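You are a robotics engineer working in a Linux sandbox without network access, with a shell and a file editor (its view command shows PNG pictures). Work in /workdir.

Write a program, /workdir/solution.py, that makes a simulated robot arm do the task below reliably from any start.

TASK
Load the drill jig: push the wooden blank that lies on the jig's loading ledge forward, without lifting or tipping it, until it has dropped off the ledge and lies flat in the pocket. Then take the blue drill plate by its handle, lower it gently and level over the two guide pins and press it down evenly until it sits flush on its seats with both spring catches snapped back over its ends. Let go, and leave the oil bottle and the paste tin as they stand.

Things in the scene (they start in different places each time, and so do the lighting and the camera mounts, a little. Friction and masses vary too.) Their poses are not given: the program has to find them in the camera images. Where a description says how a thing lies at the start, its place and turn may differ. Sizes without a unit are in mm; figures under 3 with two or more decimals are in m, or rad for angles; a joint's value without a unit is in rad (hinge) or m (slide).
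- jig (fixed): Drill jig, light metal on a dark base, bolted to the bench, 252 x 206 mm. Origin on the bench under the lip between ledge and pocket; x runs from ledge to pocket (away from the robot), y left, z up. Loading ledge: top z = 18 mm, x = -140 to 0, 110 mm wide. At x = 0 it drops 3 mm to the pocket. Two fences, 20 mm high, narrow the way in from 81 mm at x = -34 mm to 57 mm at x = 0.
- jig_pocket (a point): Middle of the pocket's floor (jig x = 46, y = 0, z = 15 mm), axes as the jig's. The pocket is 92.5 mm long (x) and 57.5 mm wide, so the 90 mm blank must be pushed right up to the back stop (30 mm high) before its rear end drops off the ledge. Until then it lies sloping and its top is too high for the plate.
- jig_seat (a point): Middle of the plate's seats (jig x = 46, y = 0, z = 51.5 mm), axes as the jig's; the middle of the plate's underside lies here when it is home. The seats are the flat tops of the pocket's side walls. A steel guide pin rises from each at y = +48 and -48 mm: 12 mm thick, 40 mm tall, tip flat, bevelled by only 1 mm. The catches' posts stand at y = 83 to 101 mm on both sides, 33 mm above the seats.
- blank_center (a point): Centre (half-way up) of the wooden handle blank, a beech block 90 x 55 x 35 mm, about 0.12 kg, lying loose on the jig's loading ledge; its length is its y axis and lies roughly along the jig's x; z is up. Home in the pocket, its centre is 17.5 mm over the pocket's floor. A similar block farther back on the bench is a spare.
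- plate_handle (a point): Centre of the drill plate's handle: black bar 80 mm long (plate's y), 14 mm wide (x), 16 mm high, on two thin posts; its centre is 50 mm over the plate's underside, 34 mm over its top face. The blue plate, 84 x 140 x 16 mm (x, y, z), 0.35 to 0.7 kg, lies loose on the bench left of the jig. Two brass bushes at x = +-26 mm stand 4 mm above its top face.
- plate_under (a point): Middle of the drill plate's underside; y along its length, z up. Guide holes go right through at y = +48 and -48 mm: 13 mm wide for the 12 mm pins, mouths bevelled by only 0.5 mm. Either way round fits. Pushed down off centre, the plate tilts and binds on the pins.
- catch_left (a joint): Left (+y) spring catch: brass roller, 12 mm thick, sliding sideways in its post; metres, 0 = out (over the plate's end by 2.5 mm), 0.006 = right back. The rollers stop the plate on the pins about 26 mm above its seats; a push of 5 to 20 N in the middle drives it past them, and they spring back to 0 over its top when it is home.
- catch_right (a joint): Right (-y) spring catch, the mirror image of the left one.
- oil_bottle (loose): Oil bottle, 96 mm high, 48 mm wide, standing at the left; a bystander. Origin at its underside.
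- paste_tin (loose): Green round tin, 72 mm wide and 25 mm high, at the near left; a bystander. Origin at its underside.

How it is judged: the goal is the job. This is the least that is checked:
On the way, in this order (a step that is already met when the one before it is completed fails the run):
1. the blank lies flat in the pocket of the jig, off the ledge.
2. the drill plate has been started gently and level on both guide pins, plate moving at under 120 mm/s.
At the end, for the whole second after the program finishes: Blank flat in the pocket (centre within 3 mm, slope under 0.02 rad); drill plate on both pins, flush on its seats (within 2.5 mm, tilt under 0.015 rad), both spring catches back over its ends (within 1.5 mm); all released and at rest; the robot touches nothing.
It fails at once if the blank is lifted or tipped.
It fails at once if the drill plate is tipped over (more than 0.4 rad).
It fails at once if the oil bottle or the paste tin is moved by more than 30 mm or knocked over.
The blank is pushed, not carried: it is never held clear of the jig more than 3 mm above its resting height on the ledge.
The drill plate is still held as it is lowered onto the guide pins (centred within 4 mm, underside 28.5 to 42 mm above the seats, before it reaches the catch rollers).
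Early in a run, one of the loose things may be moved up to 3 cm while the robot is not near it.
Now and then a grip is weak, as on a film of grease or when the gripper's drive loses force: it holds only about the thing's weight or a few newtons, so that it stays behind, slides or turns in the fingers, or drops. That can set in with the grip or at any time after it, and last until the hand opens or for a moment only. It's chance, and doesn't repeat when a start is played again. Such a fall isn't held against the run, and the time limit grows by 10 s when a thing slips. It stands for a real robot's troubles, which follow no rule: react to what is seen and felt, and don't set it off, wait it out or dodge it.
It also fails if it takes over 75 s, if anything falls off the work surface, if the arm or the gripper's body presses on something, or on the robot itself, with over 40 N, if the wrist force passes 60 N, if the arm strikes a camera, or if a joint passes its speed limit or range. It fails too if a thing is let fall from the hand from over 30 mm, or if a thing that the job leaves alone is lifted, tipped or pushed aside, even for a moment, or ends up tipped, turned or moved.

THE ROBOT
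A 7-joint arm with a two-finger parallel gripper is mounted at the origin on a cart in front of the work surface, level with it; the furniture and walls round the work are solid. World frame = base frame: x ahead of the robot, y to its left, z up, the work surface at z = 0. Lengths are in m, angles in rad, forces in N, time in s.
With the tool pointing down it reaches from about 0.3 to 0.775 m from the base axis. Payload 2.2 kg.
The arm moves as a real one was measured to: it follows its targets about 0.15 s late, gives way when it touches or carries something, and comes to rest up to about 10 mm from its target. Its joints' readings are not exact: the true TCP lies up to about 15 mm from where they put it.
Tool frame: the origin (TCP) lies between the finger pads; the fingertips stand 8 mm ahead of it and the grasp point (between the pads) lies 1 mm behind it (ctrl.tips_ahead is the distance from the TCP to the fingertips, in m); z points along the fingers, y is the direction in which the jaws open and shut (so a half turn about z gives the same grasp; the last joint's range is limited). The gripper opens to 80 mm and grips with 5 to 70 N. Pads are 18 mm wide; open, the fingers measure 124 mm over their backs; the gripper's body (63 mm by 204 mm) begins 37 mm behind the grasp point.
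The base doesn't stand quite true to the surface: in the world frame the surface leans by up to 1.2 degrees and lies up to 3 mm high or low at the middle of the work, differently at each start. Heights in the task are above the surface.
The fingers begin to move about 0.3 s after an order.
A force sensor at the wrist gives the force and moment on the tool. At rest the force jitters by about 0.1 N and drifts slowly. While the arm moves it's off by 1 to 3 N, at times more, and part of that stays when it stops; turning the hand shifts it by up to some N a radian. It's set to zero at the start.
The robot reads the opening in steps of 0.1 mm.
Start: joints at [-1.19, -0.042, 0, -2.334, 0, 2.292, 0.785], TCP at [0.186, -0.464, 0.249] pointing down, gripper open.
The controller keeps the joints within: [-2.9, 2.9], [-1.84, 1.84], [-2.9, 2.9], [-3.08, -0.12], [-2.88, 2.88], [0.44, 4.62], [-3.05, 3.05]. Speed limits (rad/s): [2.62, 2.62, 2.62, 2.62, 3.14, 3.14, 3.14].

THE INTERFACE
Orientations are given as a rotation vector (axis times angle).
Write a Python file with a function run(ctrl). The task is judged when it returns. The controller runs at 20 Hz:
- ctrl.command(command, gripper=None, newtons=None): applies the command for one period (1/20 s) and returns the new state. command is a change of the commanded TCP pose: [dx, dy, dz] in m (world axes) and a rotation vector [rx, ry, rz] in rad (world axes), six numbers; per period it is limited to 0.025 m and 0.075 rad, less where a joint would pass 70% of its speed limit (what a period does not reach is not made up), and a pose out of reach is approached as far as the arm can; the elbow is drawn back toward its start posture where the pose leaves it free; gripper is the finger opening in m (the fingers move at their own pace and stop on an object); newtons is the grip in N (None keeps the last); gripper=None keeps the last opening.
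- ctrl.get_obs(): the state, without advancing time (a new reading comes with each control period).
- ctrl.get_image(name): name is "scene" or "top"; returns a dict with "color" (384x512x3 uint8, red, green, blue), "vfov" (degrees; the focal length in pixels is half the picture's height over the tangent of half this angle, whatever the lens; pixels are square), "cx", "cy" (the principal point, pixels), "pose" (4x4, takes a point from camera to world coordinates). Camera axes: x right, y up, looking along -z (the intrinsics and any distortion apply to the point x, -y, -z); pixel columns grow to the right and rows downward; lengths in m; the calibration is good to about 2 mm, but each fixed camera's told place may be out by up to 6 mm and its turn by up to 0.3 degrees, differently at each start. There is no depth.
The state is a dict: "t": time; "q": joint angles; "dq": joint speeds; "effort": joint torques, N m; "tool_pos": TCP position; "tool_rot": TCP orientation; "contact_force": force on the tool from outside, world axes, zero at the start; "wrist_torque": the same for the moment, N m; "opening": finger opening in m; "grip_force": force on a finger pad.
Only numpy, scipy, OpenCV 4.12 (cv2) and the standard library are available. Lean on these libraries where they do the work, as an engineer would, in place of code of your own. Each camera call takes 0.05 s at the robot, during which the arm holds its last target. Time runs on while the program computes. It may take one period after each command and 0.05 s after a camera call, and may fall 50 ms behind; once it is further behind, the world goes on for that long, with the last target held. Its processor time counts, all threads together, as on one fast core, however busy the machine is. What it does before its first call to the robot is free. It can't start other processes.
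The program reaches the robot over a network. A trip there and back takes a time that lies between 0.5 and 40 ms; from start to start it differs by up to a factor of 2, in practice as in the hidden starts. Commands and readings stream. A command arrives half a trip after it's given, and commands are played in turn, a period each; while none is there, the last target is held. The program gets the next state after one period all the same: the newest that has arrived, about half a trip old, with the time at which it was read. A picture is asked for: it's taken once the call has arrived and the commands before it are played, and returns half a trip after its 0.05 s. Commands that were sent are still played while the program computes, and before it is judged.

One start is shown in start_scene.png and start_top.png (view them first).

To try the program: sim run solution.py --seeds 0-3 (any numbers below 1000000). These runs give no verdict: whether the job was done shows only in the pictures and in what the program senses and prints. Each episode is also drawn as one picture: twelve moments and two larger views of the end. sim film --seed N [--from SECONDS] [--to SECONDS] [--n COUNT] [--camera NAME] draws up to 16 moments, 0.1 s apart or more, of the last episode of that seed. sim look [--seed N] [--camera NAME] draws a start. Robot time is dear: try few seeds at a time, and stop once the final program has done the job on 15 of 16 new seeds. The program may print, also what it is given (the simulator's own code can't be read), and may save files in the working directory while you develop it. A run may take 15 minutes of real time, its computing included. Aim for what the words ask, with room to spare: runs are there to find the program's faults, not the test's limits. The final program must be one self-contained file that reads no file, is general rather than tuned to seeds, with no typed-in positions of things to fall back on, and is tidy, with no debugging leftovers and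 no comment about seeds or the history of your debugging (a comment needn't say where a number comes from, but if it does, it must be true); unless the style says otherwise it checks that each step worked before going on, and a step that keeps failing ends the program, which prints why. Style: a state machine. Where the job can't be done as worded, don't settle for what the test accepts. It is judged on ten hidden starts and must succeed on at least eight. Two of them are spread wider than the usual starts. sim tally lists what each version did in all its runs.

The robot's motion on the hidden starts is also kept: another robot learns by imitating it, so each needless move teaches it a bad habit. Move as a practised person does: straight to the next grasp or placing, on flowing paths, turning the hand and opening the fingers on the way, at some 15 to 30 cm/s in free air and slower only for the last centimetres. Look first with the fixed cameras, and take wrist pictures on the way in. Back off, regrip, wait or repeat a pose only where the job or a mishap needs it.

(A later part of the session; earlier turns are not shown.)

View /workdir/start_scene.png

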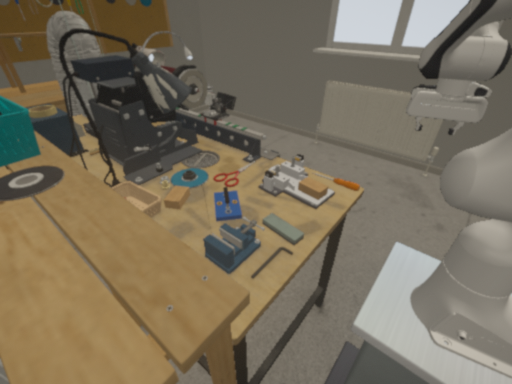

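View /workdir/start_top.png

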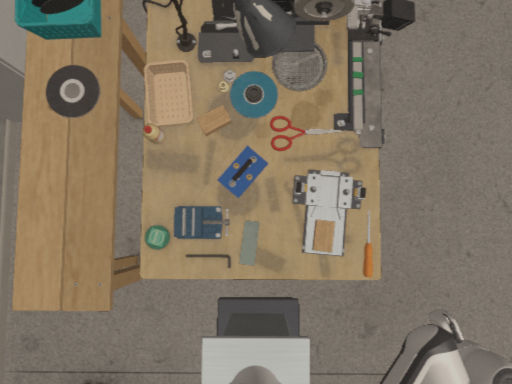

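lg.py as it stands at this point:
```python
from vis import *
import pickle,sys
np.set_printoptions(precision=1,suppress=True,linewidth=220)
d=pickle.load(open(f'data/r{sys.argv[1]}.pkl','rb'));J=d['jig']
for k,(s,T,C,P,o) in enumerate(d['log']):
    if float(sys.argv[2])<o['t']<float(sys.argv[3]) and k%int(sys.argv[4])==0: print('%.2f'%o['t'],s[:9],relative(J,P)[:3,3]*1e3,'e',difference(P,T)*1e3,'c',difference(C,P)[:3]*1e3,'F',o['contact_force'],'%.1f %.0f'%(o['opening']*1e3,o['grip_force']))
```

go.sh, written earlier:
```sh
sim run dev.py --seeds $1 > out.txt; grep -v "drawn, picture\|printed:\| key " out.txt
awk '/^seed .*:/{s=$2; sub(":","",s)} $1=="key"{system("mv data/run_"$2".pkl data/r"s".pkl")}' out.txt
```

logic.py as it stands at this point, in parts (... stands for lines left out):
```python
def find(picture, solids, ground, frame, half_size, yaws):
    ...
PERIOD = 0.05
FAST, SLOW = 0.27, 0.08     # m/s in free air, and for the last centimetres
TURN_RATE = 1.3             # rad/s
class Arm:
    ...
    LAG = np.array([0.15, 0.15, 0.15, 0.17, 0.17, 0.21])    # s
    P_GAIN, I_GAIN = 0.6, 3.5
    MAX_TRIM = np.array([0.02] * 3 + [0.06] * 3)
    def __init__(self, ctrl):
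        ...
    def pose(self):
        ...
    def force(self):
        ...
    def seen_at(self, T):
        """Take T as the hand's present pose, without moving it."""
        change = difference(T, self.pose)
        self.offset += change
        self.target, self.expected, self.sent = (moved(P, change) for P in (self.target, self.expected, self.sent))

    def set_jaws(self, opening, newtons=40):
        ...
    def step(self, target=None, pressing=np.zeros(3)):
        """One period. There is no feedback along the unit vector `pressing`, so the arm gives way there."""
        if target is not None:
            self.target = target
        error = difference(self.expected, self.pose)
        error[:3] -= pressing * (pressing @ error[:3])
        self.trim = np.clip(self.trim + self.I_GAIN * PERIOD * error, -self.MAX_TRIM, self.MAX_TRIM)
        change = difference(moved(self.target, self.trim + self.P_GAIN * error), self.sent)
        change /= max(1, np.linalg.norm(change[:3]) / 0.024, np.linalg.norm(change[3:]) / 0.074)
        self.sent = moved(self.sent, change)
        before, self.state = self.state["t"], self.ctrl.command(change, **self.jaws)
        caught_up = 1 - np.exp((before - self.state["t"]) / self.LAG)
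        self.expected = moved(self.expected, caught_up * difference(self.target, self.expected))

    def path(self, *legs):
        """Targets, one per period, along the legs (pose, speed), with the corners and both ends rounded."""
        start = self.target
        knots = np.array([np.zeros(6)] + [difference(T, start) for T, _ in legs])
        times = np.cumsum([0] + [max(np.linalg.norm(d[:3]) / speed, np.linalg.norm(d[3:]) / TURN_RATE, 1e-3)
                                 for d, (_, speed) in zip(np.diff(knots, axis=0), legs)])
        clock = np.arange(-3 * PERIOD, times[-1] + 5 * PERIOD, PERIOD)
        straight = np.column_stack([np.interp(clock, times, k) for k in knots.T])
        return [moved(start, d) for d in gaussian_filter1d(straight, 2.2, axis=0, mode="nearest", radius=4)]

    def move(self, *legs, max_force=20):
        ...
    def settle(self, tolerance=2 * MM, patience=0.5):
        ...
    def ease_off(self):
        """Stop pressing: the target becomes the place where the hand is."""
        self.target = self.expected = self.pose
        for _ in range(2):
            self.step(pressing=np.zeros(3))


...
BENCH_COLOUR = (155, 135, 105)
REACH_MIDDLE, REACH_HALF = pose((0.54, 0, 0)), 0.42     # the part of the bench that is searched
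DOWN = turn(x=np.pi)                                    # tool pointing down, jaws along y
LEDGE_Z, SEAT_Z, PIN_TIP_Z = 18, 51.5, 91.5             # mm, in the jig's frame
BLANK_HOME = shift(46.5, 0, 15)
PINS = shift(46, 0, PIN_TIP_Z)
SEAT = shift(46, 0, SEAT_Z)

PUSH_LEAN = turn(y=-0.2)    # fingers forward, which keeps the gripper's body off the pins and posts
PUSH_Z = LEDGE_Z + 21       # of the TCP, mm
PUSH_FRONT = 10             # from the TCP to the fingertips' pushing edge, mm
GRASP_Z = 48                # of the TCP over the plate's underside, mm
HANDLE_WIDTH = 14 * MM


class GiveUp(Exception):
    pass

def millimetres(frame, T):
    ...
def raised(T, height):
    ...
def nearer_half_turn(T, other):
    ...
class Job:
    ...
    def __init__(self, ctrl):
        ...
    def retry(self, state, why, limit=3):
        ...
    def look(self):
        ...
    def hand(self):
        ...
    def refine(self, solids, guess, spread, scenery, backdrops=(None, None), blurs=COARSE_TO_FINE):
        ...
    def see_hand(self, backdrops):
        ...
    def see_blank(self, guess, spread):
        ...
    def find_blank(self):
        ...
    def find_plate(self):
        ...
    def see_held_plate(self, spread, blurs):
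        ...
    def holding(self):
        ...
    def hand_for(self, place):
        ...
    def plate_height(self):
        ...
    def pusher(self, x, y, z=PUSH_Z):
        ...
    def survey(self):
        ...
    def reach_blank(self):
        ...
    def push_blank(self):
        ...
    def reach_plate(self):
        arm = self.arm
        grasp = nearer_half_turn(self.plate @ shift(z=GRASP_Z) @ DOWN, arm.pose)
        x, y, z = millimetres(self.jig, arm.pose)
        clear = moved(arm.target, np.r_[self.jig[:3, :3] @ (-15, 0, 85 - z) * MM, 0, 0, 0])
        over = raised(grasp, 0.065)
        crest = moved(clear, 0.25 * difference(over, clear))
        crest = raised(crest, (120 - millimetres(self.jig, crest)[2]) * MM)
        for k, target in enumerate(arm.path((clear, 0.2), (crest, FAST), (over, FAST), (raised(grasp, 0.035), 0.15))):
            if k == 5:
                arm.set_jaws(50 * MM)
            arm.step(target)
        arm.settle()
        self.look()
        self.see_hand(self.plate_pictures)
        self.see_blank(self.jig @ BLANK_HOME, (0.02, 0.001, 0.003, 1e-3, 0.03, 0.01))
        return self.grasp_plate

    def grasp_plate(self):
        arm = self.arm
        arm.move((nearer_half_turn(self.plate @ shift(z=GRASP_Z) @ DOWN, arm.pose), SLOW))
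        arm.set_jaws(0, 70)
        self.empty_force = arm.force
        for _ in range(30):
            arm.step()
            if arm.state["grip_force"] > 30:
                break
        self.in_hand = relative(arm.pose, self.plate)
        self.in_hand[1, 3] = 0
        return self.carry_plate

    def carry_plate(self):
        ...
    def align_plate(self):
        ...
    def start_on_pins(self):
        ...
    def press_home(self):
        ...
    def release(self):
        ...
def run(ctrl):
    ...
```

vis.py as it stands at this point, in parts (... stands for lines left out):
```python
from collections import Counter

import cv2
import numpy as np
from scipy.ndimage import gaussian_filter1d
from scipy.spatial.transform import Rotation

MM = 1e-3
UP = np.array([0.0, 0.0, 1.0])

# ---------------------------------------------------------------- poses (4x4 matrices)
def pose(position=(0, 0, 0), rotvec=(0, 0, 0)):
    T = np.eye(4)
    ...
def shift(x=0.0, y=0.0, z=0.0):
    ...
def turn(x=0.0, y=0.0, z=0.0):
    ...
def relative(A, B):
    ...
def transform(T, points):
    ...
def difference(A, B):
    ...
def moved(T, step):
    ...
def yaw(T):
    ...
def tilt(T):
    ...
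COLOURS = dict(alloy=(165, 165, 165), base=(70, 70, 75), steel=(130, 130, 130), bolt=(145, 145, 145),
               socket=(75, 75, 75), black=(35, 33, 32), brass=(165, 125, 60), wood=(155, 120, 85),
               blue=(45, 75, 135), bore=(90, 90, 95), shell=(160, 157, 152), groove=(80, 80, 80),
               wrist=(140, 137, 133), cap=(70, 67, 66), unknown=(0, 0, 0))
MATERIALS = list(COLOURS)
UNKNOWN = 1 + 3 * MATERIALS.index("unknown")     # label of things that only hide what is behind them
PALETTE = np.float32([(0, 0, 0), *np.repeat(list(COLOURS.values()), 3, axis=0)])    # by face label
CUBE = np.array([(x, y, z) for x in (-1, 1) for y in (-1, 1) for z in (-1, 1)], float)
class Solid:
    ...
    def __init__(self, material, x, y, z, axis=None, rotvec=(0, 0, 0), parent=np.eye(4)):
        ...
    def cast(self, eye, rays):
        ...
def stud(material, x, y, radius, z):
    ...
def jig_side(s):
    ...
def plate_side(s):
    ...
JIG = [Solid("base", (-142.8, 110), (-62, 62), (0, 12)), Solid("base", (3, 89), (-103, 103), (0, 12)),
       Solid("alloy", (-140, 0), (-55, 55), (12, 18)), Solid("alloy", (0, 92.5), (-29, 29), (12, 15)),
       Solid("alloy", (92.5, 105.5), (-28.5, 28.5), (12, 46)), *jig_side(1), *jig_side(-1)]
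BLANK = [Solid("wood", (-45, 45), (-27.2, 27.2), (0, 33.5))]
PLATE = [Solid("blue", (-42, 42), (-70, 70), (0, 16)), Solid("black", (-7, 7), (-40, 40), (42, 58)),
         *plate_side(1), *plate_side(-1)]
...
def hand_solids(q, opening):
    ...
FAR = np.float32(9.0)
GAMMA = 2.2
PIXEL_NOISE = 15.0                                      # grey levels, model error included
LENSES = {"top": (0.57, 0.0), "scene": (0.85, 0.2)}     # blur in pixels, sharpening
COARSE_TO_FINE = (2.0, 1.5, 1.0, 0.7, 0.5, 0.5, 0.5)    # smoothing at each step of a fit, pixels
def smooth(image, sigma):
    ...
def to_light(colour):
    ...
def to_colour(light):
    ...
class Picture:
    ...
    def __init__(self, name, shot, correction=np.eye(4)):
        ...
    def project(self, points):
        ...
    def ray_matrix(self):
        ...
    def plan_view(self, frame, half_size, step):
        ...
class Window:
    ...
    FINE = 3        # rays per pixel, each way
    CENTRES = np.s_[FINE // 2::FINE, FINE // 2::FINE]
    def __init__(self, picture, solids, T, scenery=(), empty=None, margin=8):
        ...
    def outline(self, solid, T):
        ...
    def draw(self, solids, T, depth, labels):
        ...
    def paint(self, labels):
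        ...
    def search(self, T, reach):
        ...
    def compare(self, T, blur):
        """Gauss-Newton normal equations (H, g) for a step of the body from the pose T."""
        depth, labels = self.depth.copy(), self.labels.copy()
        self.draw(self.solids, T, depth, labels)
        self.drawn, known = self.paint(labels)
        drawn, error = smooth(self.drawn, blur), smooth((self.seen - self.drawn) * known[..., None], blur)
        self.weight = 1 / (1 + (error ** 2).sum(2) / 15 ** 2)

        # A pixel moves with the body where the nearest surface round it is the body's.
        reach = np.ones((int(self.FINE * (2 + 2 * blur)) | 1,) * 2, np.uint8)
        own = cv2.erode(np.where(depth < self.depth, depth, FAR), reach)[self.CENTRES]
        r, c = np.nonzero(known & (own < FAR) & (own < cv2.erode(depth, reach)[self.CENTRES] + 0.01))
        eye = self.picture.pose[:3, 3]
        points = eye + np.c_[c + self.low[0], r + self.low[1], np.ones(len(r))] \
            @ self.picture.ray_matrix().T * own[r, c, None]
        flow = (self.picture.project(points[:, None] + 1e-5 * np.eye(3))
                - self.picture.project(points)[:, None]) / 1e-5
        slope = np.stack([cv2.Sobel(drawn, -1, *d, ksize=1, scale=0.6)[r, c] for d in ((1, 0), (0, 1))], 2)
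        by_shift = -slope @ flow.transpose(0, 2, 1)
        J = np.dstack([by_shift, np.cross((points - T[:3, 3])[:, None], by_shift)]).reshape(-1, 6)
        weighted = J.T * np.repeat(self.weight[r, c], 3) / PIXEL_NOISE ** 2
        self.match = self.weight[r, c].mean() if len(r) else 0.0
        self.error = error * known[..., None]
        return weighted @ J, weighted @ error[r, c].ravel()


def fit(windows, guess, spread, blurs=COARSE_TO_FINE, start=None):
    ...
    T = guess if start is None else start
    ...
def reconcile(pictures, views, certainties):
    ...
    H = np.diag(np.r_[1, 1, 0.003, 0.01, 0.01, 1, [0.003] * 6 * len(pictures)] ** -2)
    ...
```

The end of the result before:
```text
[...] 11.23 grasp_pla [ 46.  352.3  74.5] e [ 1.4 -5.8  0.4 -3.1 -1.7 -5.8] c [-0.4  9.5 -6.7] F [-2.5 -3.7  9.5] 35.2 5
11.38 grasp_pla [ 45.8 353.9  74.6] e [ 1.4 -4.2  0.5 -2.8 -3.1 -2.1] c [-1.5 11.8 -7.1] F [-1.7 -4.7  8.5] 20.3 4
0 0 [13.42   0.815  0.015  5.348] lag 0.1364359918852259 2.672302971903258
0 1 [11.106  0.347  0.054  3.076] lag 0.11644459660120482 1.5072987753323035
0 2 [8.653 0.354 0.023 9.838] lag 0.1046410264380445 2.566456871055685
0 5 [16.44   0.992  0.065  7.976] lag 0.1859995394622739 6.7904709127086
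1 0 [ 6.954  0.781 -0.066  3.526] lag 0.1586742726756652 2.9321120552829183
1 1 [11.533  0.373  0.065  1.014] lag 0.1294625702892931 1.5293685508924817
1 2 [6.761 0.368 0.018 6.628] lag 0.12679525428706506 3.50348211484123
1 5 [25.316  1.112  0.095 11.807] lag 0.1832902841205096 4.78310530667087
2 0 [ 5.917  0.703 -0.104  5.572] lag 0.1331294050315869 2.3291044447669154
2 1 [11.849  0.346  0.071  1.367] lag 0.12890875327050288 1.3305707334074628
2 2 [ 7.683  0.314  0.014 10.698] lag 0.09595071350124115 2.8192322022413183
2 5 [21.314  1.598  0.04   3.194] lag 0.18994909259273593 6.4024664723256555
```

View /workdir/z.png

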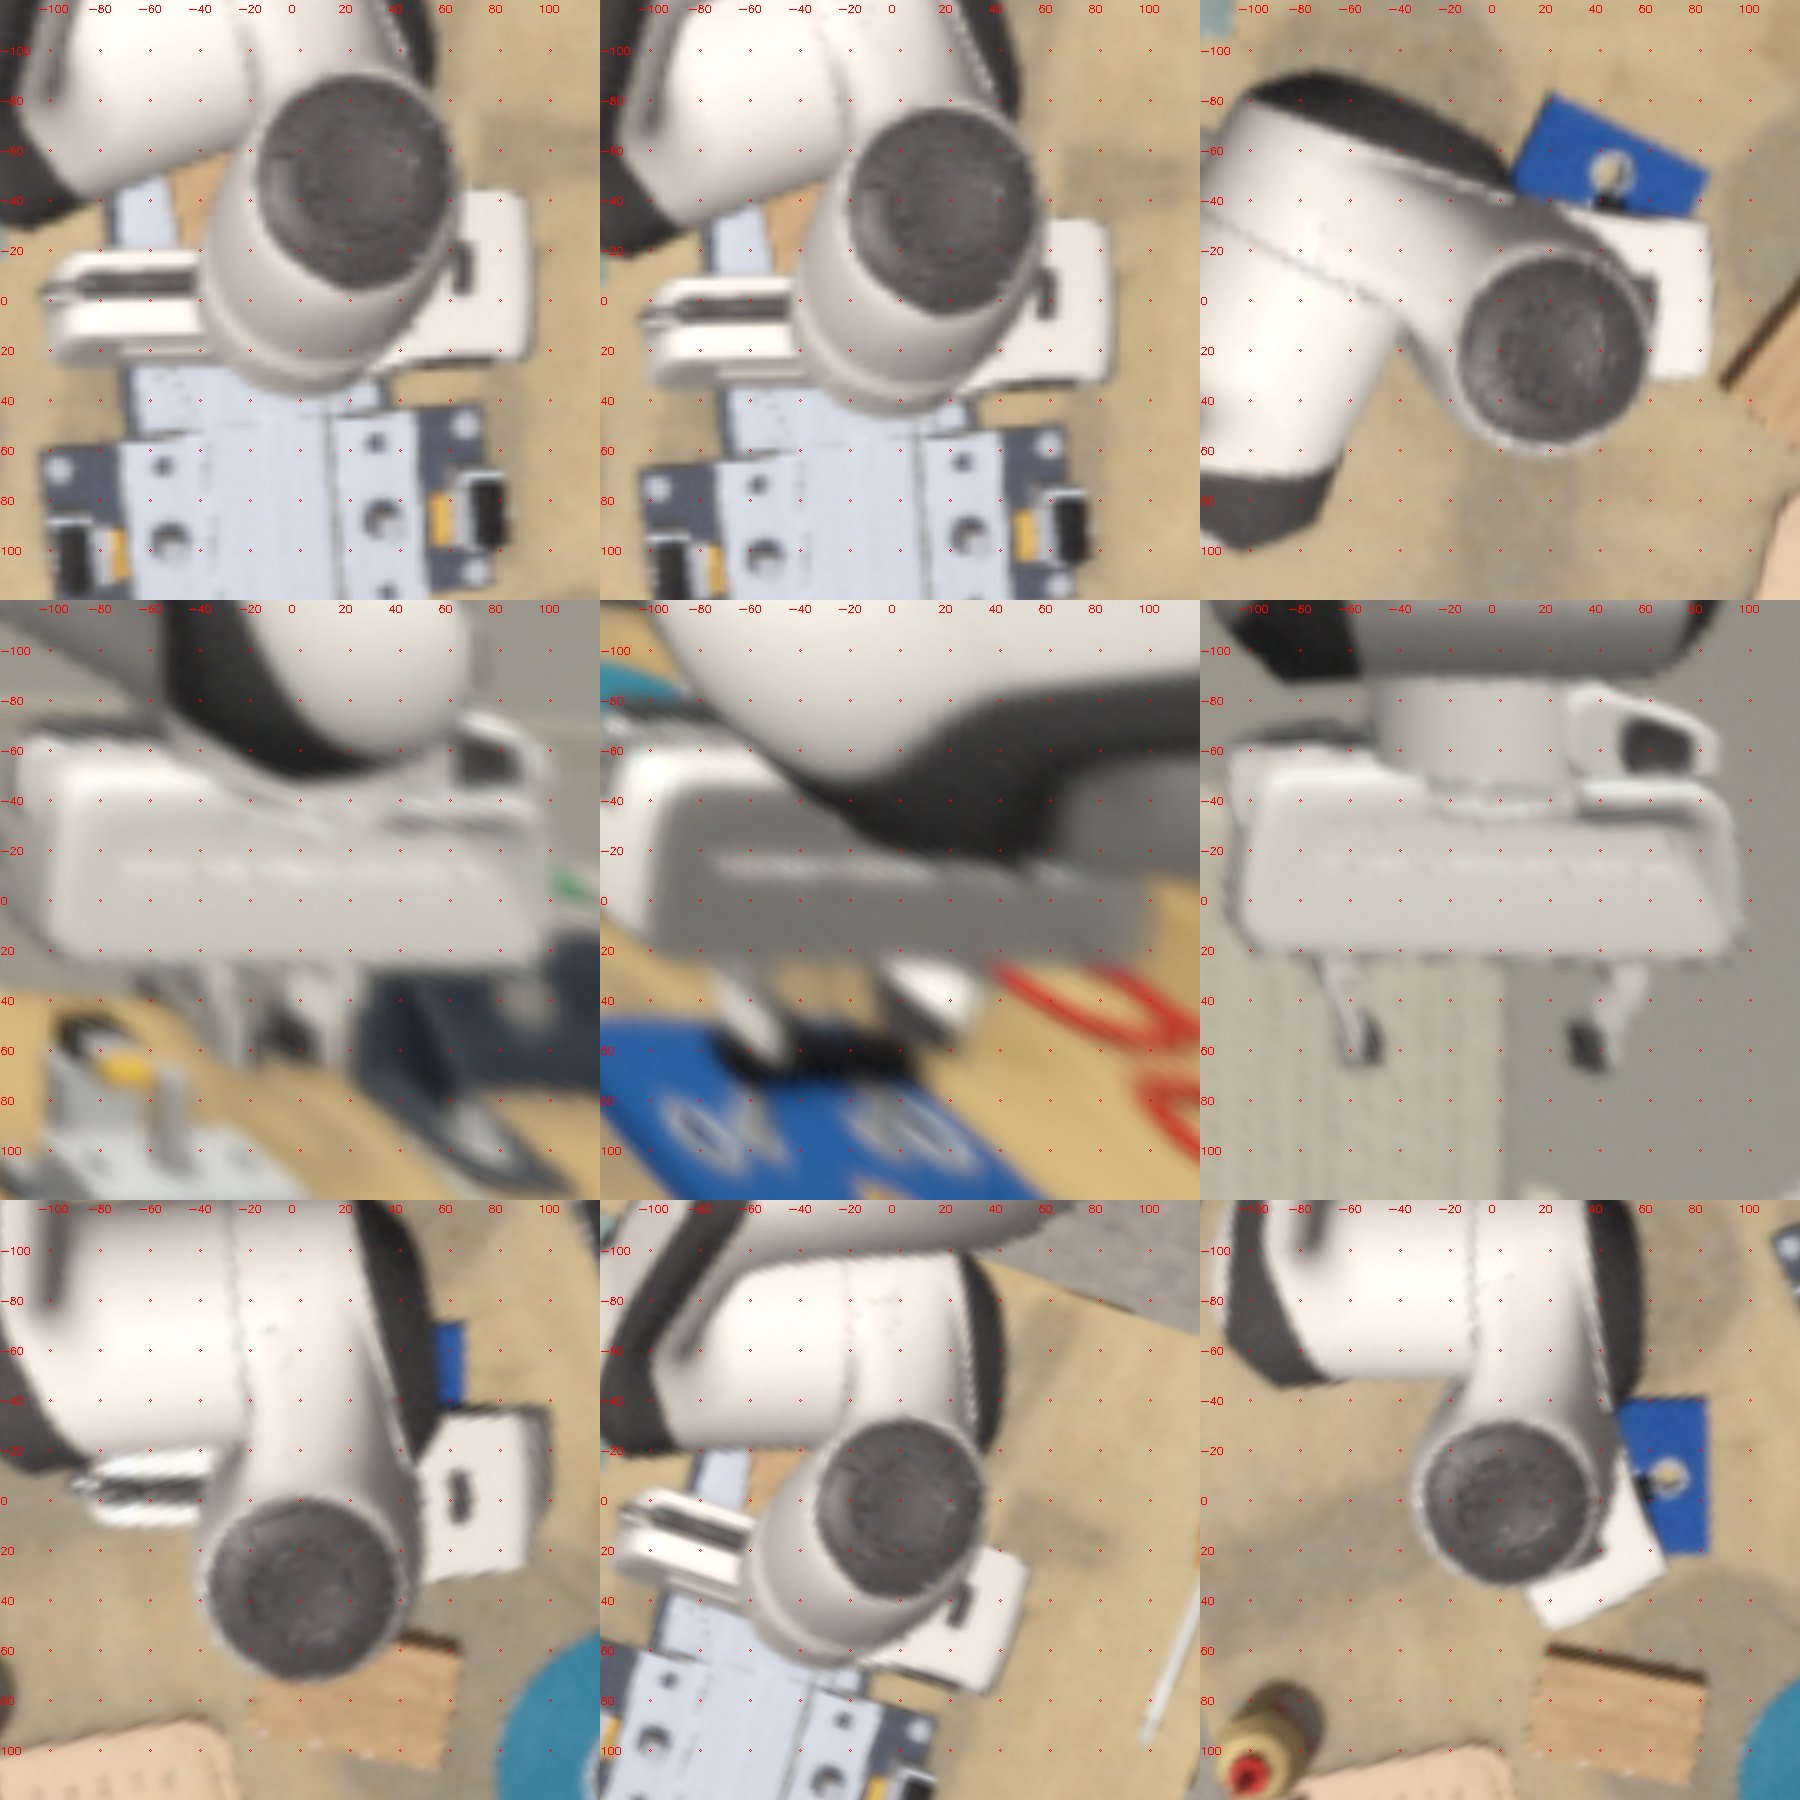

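```bash
cd /workdir; python3 - <<'E'
s=open('logic.py').read()
a=s.index('    LAG = ');b=s.index('    @property\n    def pose')
s=s[:a]+'''    DROOP = np.array([-0.003, 0, -0.007, 0, 0, 0])      # of the true TCP from its reading, typically
    GAIN = 2.5                                          # 1/s
    MAX_ERROR = np.array([0.005] * 3 + [0.02] * 3)
    MAX_TRIM = np.array([0.02] * 3 + [0.06] * 3)
    BLEND = 11                                          # periods: one swing of the arm, so that it is not set swinging

    def __init__(self, ctrl):
        self.ctrl = ctrl
        self.state = ctrl.get_obs()
        self.offset = self.DROOP        # from the joints' reading to where the cameras see the hand
        self.trim = np.zeros(6)
        self.target = self.sent = self.pose
        self.recent = deque([np.zeros(6)] * 8, maxlen=8)    # the target's last steps, newest first
        self.jaws = {}

'''+s[b:]
s=s.replace('''        self.offset += change
        self.target, self.expected, self.sent = (moved(P, change) for P in (self.target, self.expected, self.sent))
''','''        self.offset = self.offset + change
        self.target, self.sent = moved(self.target, change), moved(self.sent, change)
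''')
a=s.index('        if target is not None:');b=s.index('    def path')
s=s[:a]+'''        target = self.target if target is None else target
        lag = np.cumsum(self.recent, axis=0)        # the arm trails its target; the hand's turn trails further
        lag = np.r_[lag[:5, :5].sum(0) / 6, lag[:, 5].sum() / 9]
        error = np.clip(difference(self.target, self.pose) - lag, -self.MAX_ERROR, self.MAX_ERROR)
        error[:3] -= pressing * (pressing @ error[:3])
        gain = self.GAIN / (1 + (np.linalg.norm(lag[:3]) / 0.02) ** 2)
        self.trim = np.clip(self.trim + gain * PERIOD * error, -self.MAX_TRIM, self.MAX_TRIM)
        change = difference(moved(target, self.trim), self.sent)
        change /= max(1, np.linalg.norm(change[:3]) / 0.024, np.linalg.norm(change[3:]) / 0.074)
        before, self.state = self.state["t"], self.ctrl.command(change, **self.jaws)
        self.recent.extendleft([np.zeros(6)] * (round((self.state["t"] - before) / PERIOD) - 1))
        self.recent.appendleft(difference(target, self.target))
        self.target, self.sent = target, moved(self.sent, change)

'''+s[b:]
s=s.replace("np.arange(-3 * PERIOD, times[-1] + 5 * PERIOD, PERIOD)","PERIOD * np.arange(1 - self.BLEND // 2, times[-1] / PERIOD + self.BLEND // 2 + 1)")
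s=s.replace('gaussian_filter1d(straight, 2.2, axis=0, mode="nearest", radius=4)','uniform_filter1d(straight, self.BLEND, axis=0, mode="nearest")')
s=s.replace('''        self.target = self.expected = self.pose
        for _ in range(2):
            self.step(pressing=np.zeros(3))
''','''        self.target = self.pose
        self.recent.extend([np.zeros(6)] * len(self.recent))
        self.step()
''')
s=s.replace("GRASP_Z = 48                # of the TCP over the plate's underside, mm","GRASP = shift(z=48) @ turn(z=np.pi / 2) @ DOWN      # the tool on the handle, in the plate's frame").replace("shift(z=GRASP_Z) @ DOWN","GRASP")
a=s.index("        x, y, z = millimetres(self.jig, arm.pose)");b=s.index("                arm.set_jaws(50")
s=s[:a]+'''        back, clear = self.pusher(-22, 0, PUSH_Z + 15), self.pusher(-25, 0, 85)
        over = raised(grasp, 0.065)
        crest = moved(clear, 0.2 * difference(over, clear))
        crest = raised(crest, (125 - millimetres(self.jig, crest)[2]) * MM)
        for k, target in enumerate(arm.path((back, 0.12), (clear, FAST), (crest, FAST), (over, FAST), (raised(grasp, 0.035), 0.15))):
            if k == 12:
'''+s[b:]
open('logic.py','w').write(s)
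s=open('vis.py').read()
s=s.replace("gaussian_filter1d","uniform_filter1d")
a=s.index("#HAND");b=s.index("#END")
s=s[:a]+'''#HAND
HP=dict(hx=14,hy0=-100,hy1=98,h0=-44,h1=-85,ex=21,ey0=-88,ey1=88,e0=-40,e1=-100,tx=17,ty=-92,t1=-118,gx=5,gy=-93,g0=-95,mx=27,my=72,m0=-48,m1=-75,
 wr=42,w1=-255,rr=35,cr=32,c1=-283,cx=0,cy=0,ct=15,bx=33,by=85,b0=-122,b1=-137,sy0=57,sy1=64,sx=10)
def hand_solids(q, opening):
    globals().update(HP)
    link6 = turn(z=np.pi / 4 - q[6])
    wrist = link6 @ shift(-88, 0, -210)
    cap = link6 @ shift(cx, cy, c1) @ turn(y=-ct/100)
    gap = opening / MM / 2
    return [Solid("shell", (-hx, hx), (hy0, hy1), (h1, h0)),Solid("shell", (-ex, ex), (ey0, ey1), (e1, e0)), Solid("shell", (-mx, mx), (-my, my), (m1, m0)),
            Solid("shell", (-tx, tx), (ty, 0), (t1, -80)),
            Solid("groove", (-gx, gx), (ty-.2, 0), (t1-.2, g0)),
            stud("wrist", 0, 0, wr, (w1, -105)),
            Solid("wrist", (-rr, rr), (-rr, rr), (0.2, 40), axis=2, parent=cap),
            Solid("cap", (-cr, cr), (-cr, cr), (0, 1), axis=2, parent=cap),
            *(Solid("unknown", (-11, 11), (s * gap, s * (gap + 20)), (-40, 9)) for s in (1, -1)),
            Solid("shell", (-bx, bx), (0, by), (b1, b0)),Solid("groove", (-sx, sx), (sy0, sy1), (b1-.2, b0-1)),
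            Solid("unknown", (-48, 48), (-130, 58), (-48, 48), axis=1, parent=wrist),
            Solid("unknown", (0, 65), (-25, 48), (-70, 40), parent=wrist),
            Solid("unknown", (-45, 45), (-130, -60), (-300, 0), parent=wrist @ turn(y=np.pi - q[5])),
            Solid("unknown", (-60, 60), (-100, 60), (-400, -130), parent=wrist @ turn(y=np.pi - q[5]))]
'''+s[b:]
s=s.replace("        self.match = self.weight[r, c].mean() if len(r) else 0.0\n","""        self.match = self.weight[r, c].mean() if len(r) else 0.0
""")
open('vis.py','w').write(s)
E
cat vis.py logic.py logwrap.py > dev.py; bash go.sh 0-2;python3 lg.py 2 2 30 3
```

```text
seed 0: stopped at 0.00 s: the program stopped with an error, or used up its computing time (0.0 s)
  peaks (forces smoothed over 0.04 s; joint_speed as a share of its limit): {'wrist_N': 0.0, 'joint_speed': 0.0}
    Traceback (most recent call last):
      File "/workdir/dev.py", line 711, in run
        try:_run(ctrl)
            ~~~~^^^^^^
      File "/workdir/dev.py", line 689, in run
        state = Job(ctrl).survey
                ~~~^^^^^^
      File "/workdir/dev.py", line 480, in __init__
        self.arm = Arm(ctrl)
                   ~~~^^^^^^
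      File "/workdir/dev.py", line 366, in __init__
        self.recent = deque([np.zeros(6)] * 8, maxlen=8)    # the target's last steps, newest first
                      ^^^^^
    NameError: name 'deque' is not defined
    
    During handling of the above exception, another exception occurred:
    
    Traceback (most recent call last):
      File "/workdir/dev.py", line 714, in run
        key=int(abs((np.linalg.inv(JB[0].corrections[0])@IM[0][1][0].pose)[0,3])*1e6)
                                   ~~^^^
    IndexError: list index out of range
seed 1: stopped at 0.00 s: the program stopped with an error, or used up its computing time (0.0 s)
  peaks (forces smoothed over 0.04 s; joint_speed as a share of its limit): {'wrist_N': 0.0, 'joint_speed': 0.0}
    Traceback (most recent call last):
      File "/workdir/dev.py", line 711, in run
        try:_run(ctrl)
            ~~~~^^^^^^
      File "/workdir/dev.py", line 689, in run
        state = Job(ctrl).survey
                ~~~^^^^^^
      File "/workdir/dev.py", line 480, in __init__
        self.arm = Arm(ctrl)
                   ~~~^^^^^^
      File "/workdir/dev.py", line 366, in __init__
        self.recent = deque([np.zeros(6)] * 8, maxlen=8)    # the target's last steps, newest first
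                      ^^^^^
    NameError: name 'deque' is not defined
    
    During handling of the above exception, another exception occurred:
    
    Traceback (most recent call last):
      File "/workdir/dev.py", line 714, in run
        key=int(abs((np.linalg.inv(JB[0].corrections[0])@IM[0][1][0].pose)[0,3])*1e6)
                                   ~~^^^
    IndexError: list index out of range
seed 2: stopped at 0.00 s: the program stopped with an error, or used up its computing time (0.0 s)
  peaks (forces smoothed over 0.04 s; joint_speed as a share of its limit): {'wrist_N': 0.0, 'joint_speed': 0.0}
    Traceback (most recent call last):
      File "/workdir/dev.py", line 711, in run
        try:_run(ctrl)
            ~~~~^^^^^^
      File "/workdir/dev.py", line 689, in run
        state = Job(ctrl).survey
                ~~~^^^^^^
      File "/workdir/dev.py", line 480, in __init__
        self.arm = Arm(ctrl)
                   ~~~^^^^^^
      File "/workdir/dev.py", line 366, in __init__
        self.recent = deque([np.zeros(6)] * 8, maxlen=8)    # the target's last steps, newest first
                      ^^^^^
    NameError: name 'deque' is not defined
    
    During handling of the above exception, another exception occurred:
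    
    Traceback (most recent call last):
      File "/workdir/dev.py", line 714, in run
        key=int(abs((np.linalg.inv(JB[0].corrections[0])@IM[0][1][0].pose)[0,3])*1e6)
                                   ~~^^^
    IndexError: list index out of range
3 run
2.02 reach_bla [-222.5 -115.   131.5] e [ -20.6  -31.    15.6    9.9   13.9 -122.4] c [ 28.2  36.  -19.9] F [-1.9  0.8 -0.5] 20.0 0
2.17 reach_bla [-203.4  -74.7  115.7] e [ -15.5  -24.7   16.8    9.6   13.3 -115.1] c [ 22.5  29.6 -23.2] F [ 0.7  2.2 -0.2] 20.0 0
2.33 reach_bla [-190.9  -37.7   97.9] e [-14.3 -17.   16.5   6.5  10.  -98. ] c [ 19.6  15.  -24.5] F [ 0.8  1.8 -1. ] 20.0 0
2.48 reach_bla [-182.4  -16.5   80.3] e [-11.  -13.6  16.5   3.2   2.4 -64.6] c [ 18.9   9.1 -25.4] F [-1.2 -0.1 -0. ] 20.0 0
2.62 reach_bla [-173.3   -1.9   62.6] e [ -2.1  -6.1   9.4   5.2  -1.7 -33.2] c [  8.5   1.1 -18.5] F [0.4 0.2 0.2] 20.0 0
2.77 reach_bla [-171.2    3.5   47.1] e [  0.5  -1.9  -3.9   2.3   2.8 -20.4] c [ 3.3 -4.8  1.1] F [ 0.3  1.7 -1.8] 20.0 0
2.92 reach_bla [-170.7    1.1   44.3] e [  0.7  -4.3  -6.8  -5.2   0.6 -13.9] c [ 3.4 -0.  10.9] F [-0.5  0.4 -0.4] 20.0 0
3.08 reach_bla [-167.2    1.2   48.2] e [  4.1  -4.7  -2.8 -10.8  -8.9  -1.3] c [-2.5  3.8  7.9] F [-0.   0.2  0. ] 20.0 0
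3.23 reach_bla [-166.8    2.6   50.6] e [  4.7  -3.4  -0.4 -11.8 -13.    1. ] c [-7.2  4.5  4. ] F [ 0.4 -0.6  0.3] 20.0 0
3.62 push_blan [-171.9    5.6   49. ] e [-0.1  0.2 -2.  -6.3 -5.3 -2. ] c [-0.5 -0.7  7.2] F [-0.1 -0.2  0.3] 20.0 0
3.77 push_blan [-171.1    4.8   50. ] e [-2.   0.   0.5 -7.5 -7.8 -0.9] c [ 1.4 -0.2  4.8] F [-0.5  0.4  0.1] 20.0 0
3.92 push_blan [-169.7    4.7   50.9] e [-8.2  1.7  5.7 -6.9 -9.5  0.9] c [ 7.6 -1.4 -2.6] F [-0.5  0.3  0.2] 20.0 0
4.07 push_blan [-164.7    5.2   51.7] e [-13.    3.7  10.9  -1.5  -7.    1.4] c [ 12.3  -4.9 -12.8] F [ 0.8  0.1 -0.4] 20.0 0
4.22 push_blan [-156.6    1.5   48.1] e [-14.8   0.7   8.8   1.7  -4.   -0.8] c [ 14.2  -1.2 -16.3] F [-0.1  0.2  0.5] 20.0 0
4.37 push_blan [-147.7    0.6   38.9] e [-15.6   0.4  -0.2   3.9   0.6  -0.9] c [15.3  1.5 -5.7] F [-1.3  0.1 -0.4] 20.0 0
4.52 push_blan [-136.3    3.4   35. ] e [-14.1   3.7  -4.1   3.   -2.6   0.5] c [13.6 -3.3  3.1] F [-1.3  0.5  0.5] 20.0 0
4.67 push_blan [-124.5    2.8   38.3] e [-12.8   3.5  -0.7   0.5  -5.4   0. ] c [12.1 -4.9  0.1] F [0.2 0.5 0.7] 20.0 0
4.82 push_blan [-114.4   -0.4   41.6] e [-13.9   0.9   2.5   0.3  -1.6  -0.6] c [13.4 -1.  -5.4] F [ 0.4  0.8 -0.3] 20.0 0
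4.97 push_blan [-105.    -0.3   42.2] e [-17.1   1.7   3.1   1.8   0.9   0.3] c [16.7 -0.5 -8.7] F [-1.5 -0.6  0.5] 20.0 0
5.12 push_blan [-93.5   1.7  40. ] e [-19.8   4.1   0.9   2.3  -0.9   0.6] c [19.2 -4.4 -6.9] F [-0.6 -0.6 -0.3] 20.0 0
5.27 push_blan [-79.    0.7  38.4] e [-20.4   3.2  -0.7   1.3  -2.2  -0.2] c [19.7 -4.5 -4.2] F [-0.1  0.3  0.5] 20.0 0
5.42 push_blan [-63.5  -1.   39.1] e [-20.1   1.4  -0.1   1.4  -1.3  -0.3] c [19.6 -1.4 -4.6] F [-1.3  0.7 -0.2] 20.0 0
5.57 push_blan [-48.7   0.   39.9] e [-19.9   2.4   0.7   2.6  -0.3   0.3] c [19.4 -2.1 -6.2] F [-1.3  0.6  0.5] 20.0 0
5.72 push_blan [-34.4   1.3  39.6] e [-17.3   3.4   0.5   2.5  -0.4   0.5] c [16.7 -4.3 -6.5] F [ 0.5 -0.5  0.8] 20.0 0
5.87 push_blan [-22.1   0.2  38.2] e [-11.9   1.7  -0.9   1.3  -0.1  -0.1] c [11.2 -3.  -4.5] F [-0.4 -1.3  0.2] 20.0 0
6.02 push_blan [-14.3  -0.7  37.3] e [-8.8  0.4 -1.8  1.   0.8 -0.1] c [ 8.2 -0.8 -2.2] F [-0.3  0.1  0.1] 20.0 0
6.17 push_blan [-9.4  0.  37.8] e [-8.4  1.1 -1.3  1.5  1.1  0.3] c [ 7.8 -1.3 -1.9] F [-0.3  0.1 -0. ] 20.0 0
6.32 push_blan [-5.5  0.6 38.9] e [-8.8  1.7 -0.2  1.6  1.7  0.3] c [ 8.2 -2.7 -3.3] F [-2.3 -0.2  0.2] 20.0 1
6.47 push_blan [-5.1  0.1 38.7] e [-13.    1.7  -0.4   2.5   9.5   1.3] c [12.3 -2.5 -3. ] F [-6.6  1.5  3.7] 20.0 3
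6.62 push_blan [-4.9  0.  38.8] e [-17.3   2.1  -0.3   3.   13.3   2.6] c [16.6 -3.  -3. ] F [-10.3   1.3   4.5] 20.0 5
6.88 push_blan [-6.1 -0.  37.5] e [-1.2  0.1 -1.3  0.6  4.  -0.2] c [ 0.6 -1.  -2.1] F [ 0.2 -0.1  0.3] 20.0 0
7.27 reach_pla [-6.3  0.  37.2] e [-0.2  0.1 -5.3  0.8  4.5 -0.7] c [ 0.9 -1.1  4.2] F [-0.  -0.   0.2] 20.0 0
7.42 reach_pla [-5.9  0.  37.9] e [  5.3  -0.7 -21.3   0.2   3.1  -0.6] c [-5.6 -0.3 26.1] F [-0.3 -0.1 -1. ] 20.0 0
7.57 reach_pla [-6.4  0.1 48.7] e [  6.8  -9.1 -35.   -1.4  -9.  -12.9] c [-11.6   9.9  53. ] F [-3.8  0.2 -2.6] 20.0 2
7.72 reach_pla [-5.1  5.5 85.7] e [ -2.5 -28.5 -18.5  -2.6 -33.8 -40.6] c [-3.6 38.2 40.2] F [-1.  -2.8 -1.8] 21.6 0
7.87 reach_pla [ -3.2  41.1 125.7] e [-14.3 -26.5   9.5   7.2 -36.2 -51.5] c [ 8.8 42.3 -8.1] F [-2.6 -1.8  3. ] 34.9 0
8.02 reach_pla [ -4.4  90.4 129.1] e [-28.5 -12.2  10.8  13.2 -20.1 -53.5] c [ 33.5  13.3 -23.8] F [-1.3  2.1  2.5] 48.2 0
8.17 reach_pla [ 13.6 115.6 115.7] e [-27.  -24.5  -1.2   8.  -25.7 -66.4] c [41.8 18.8 -8.2] F [-0.5 -1.  -0.3] 50.0 0
8.32 reach_pla [ 43.  137.9 110.1] e [-14.6 -41.4  -5.2   4.9 -32.2 -79.2] c [25.7 48.9  3.4] F [ 0.6 -1.9 -0.7] 50.0 0
8.47 reach_pla [ 57.7 189.1 114.7] e [-12.9 -27.1   1.9  12.7 -24.5 -68. ] c [18.2 37.1 -3.9] F [ 3.4 -2.1  0.3] 50.0 0
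8.62 reach_pla [ 62.1 235.7 116.9] e [-16.3  -6.   12.5   8.1 -12.4 -47.7] c [ 25.1  -0.6 -21.1] F [-0.7  2.5 -0.8] 50.0 0
8.77 reach_pla [ 74.5 244.  104.4] e [ -6.9  -6.4  14.5  -4.2  -0.8 -41.3] c [ 18.   -6.3 -28.2] F [0.4 1.3 0.3] 50.0 0
8.92 reach_pla [ 84.1 237.1  78.8] e [  1.8 -14.2  -3.4 -10.9  13.7 -38.2] c [ 4.2 13.3 -3.1] F [ 0.2 -1.  -1.6] 50.0 0
9.07 reach_pla [ 86.  245.9  75.9] e [  4.8  -5.7  -5.2  -7.7  11.2 -21.2] c [-2.2 10.3  8.4] F [ 0.4 -1.1 -0.2] 50.0 0
9.22 reach_pla [ 84.4 257.9  79.6] e [ 4.7  6.3 -1.4 -5.4  5.3 -4.6] c [-4.7 -9.6  3.8] F [ 0.4  1.6 -0.6] 50.0 0
9.37 reach_pla [ 84.1 251.7  79.8] e [  3.6   0.2  -1.2 -11.6   7.1  -4.7] c [-5.7 -6.4  2.9] F [0.3 0.8 0.4] 50.0 0
9.52 reach_pla [ 82.8 243.4  78. ] e [  1.3  -7.9  -3.2 -15.8  12.9  -4.4] c [-3.5  9.9  7.2] F [-0.3 -1.3 -0.5] 50.0 0
9.88 grasp_pla [ 80.7 252.8  82.1] e [ 0.3  1.7  1.6 -6.   3.5  4.1] c [-1.9 -3.1  0.6] F [-0.2  0.5  0. ] 50.0 0
10.03 grasp_pla [ 79.8 250.2  80.6] e [-0.8 -0.7  5.  -7.2  6.4  0.2] c [-0.4 -0.8 -3.9] F [-0.3  0.9  0.7] 50.0 0
10.18 grasp_pla [ 78.1 247.7  77.1] e [-2.8 -3.  11.9 -5.6  6.3 -2.3] c [  3.4   4.5 -13.6] F [-0.  -0.2  0.5] 50.0 0
10.32 grasp_pla [ 77.7 248.1  73.5] e [-3.1 -2.5 19.5 -2.3  0.7 -1.8] c [  6.4   5.3 -26.9] F [-4.3 -1.3 14.9] 50.0 8
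10.47 grasp_pla [ 78.4 248.4  73.1] e [ 0.5  0.1 -0.2  0.5 -2.4 -0. ] c [ 1.   1.5 -4.4] F [-7.2 -1.9 25.2] 50.0 13
10.62 grasp_pla [ 78.8 248.4  73.7] e [ 0.9  0.1  0.5  1.6 -3.4 -0.9] c [-0.2  1.5 -5.6] F [-1.8 -0.   8.3] 50.0 4
10.78 grasp_pla [ 78.8 248.4  73.7] e [ 0.9  0.1  0.5  3.  -3.2 -1.1] c [-0.7  1.5 -5.8] F [-2.2  0.1  9.2] 50.0 5
10.93 grasp_pla [ 79.8 245.   73.7] e [ 1.5 -3.4  0.4 -0.5 -4.1 -0.4] c [-2.1  6.6 -5.9] F [ 0.9 -2.7  6.3] 40.0 3
11.07 grasp_pla [ 79.7 245.1  73.6] e [ 1.4 -3.3  0.3 -0.6 -4.   0.1] c [-3.1  9.9 -6. ] F [ 0.7 -2.8  6.1] 25.2 3
11.22 grasp_pla [ 78.3 250.   73.6] e [ 0.6  1.7  0.3  2.2 -3.4  3.8] c [-2.5  3.2 -6.1] F [ 0.6 -1.9  6.2] 10.2 3
11.38 grasp_pla [ 78.2 250.3  73.4] e [ 0.5  2.1  0.2  2.1 -3.2  2.4] c [-2.4  0.1 -6.2] F [1.6 0.2 5.7] 0.6 3
11.53 grasp_pla [ 78.2 250.1  73.4] e [ 0.6  1.9  0.2  4.5 -2.7 -1.5] c [-2.7 -0.3 -6.2] F [2.2 1.2 5.9] 0.4 3
11.68 grasp_pla [ 78.2 250.1  73.4] e [ 0.6  1.9  0.2  4.3 -2.7 -1. ] c [-3.  -1.3 -6.3] F [1.8 1.5 6.6] 0.4 3
11.82 grasp_pla [ 78.2 250.1  73.3] e [ 0.5  1.8  0.1  3.  -2.8  0.1] c [-3.3 -2.2 -6.3] F [1.9 2.  7.7] 0.4 4
11.97 grasp_pla [ 78.2 250.   73.3] e [ 0.5  1.8  0.1  2.6 -2.8  0.2] c [-3.5 -3.1 -6.3] F [1.9 2.7 8.6] 0.4 4
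12.12 carry_pla [ 78.2 249.9  73.3] e [ 0.5  1.7 -2.2  2.9 -2.8 -0.1] c [-3.8 -3.8 -3.8] F [0.6 2.9 8.7] 0.4 4
12.28 carry_pla [ 78.5 249.4  73.6] e [  1.1   2.2 -14.6   2.1  -3.4   1.5] c [-4.7 -5.2 11.8] F [-0.2  1.8  3.8] 0.4 2
12.43 carry_pla [ 81.3 244.9  78.5] e [  4.8   3.3 -38.   -2.8  -9.5   8.2] c [-10.1  -6.1  48.2] F [-0.4  1.  -1.9] 0.4 0
12.57 carry_pla [ 86.1 239.7 113.3] e [ 11.8   9.  -38.2  -8.4 -16.8  19.1] c [-23.5 -11.3  60.7] F [ 1.8  0.2 -3.4] 0.4 0
12.72 carry_pla [ 82.  229.9 171.2] e [ 12.2  22.   -2.4 -10.8  -8.1  38.4] c [-30.7 -28.5  10.7] F [3.3 0.3 4.6] 0.4 0
12.88 carry_pla [ 66.1 199.3 191.8] e [  2.   29.2  12.9 -11.2  14.7  60.6] c [-16.6 -39.9 -28.2] F [-0.5  4.3  5.4] 0.4 0
13.03 carry_pla [ 54.4 152.1 167.7] e [ -4.8  23.3 -12.1  -7.7  41.2  66.7] c [  2.1 -28.5   5.2] F [-2.1  0.  -0.7] 0.4 0
13.18 carry_pla [ 60.4 115.4 164.3] e [  7.2  25.3 -16.2  -1.3  10.4  69. ] c [ -7.8 -23.2  27.9] F [ 0.8 -1.  -2.1] 0.4 0
13.32 carry_pla [ 65.1  86.9 185.2] e [ 18.5  35.1   4.3  -2.8 -22.   79.9] c [-29.5 -36.5   3.1] F [2.1 3.  0.7] 0.4 0
13.47 carry_pla [ 50.3  43.3 189.4] e [  7.2  26.3   9.1  -7.3 -11.1  66.4] c [-20.9 -29.6 -13.6] F [ 1.4 -0.   1.7] 0.4 0
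13.62 carry_pla [ 32.9   3.  176.1] e [-11.1   2.9  -2.    2.9  20.6  31.1] c [11.3  5.7  2.2] F [-2.3 -4.7 -0.3] 0.4 0
13.78 carry_pla [ 35.9   0.9 177.5] e [-8.   1.8  0.7 10.8  9.2 22.5] c [17.3 13.3  3. ] F [-0.1 -1.3 -0. ] 0.4 0
13.93 carry_pla [ 44.1  15.9 183.2] e [ 1.9 15.6  6.8 13.2 -8.5 37.7] c [  2.4 -13.6  -9.2] F [1.2 2.6 1.4] 0.4 0
14.07 carry_pla [ 42.3   7.6 178.1] e [-0.8  7.7  1.5 11.2  0.2 20.4] c [  3.6 -13.9  -6.1] F [1.1 0.4 0.5] 0.4 0
14.22 carry_pla [ 40.9  -6.6 172.2] e [-3.9 -6.1 -4.6  8.4  4.7 -1.5] c [10.7  8.4  5.2] F [-1.  -1.6 -1.1] 0.4 0
```

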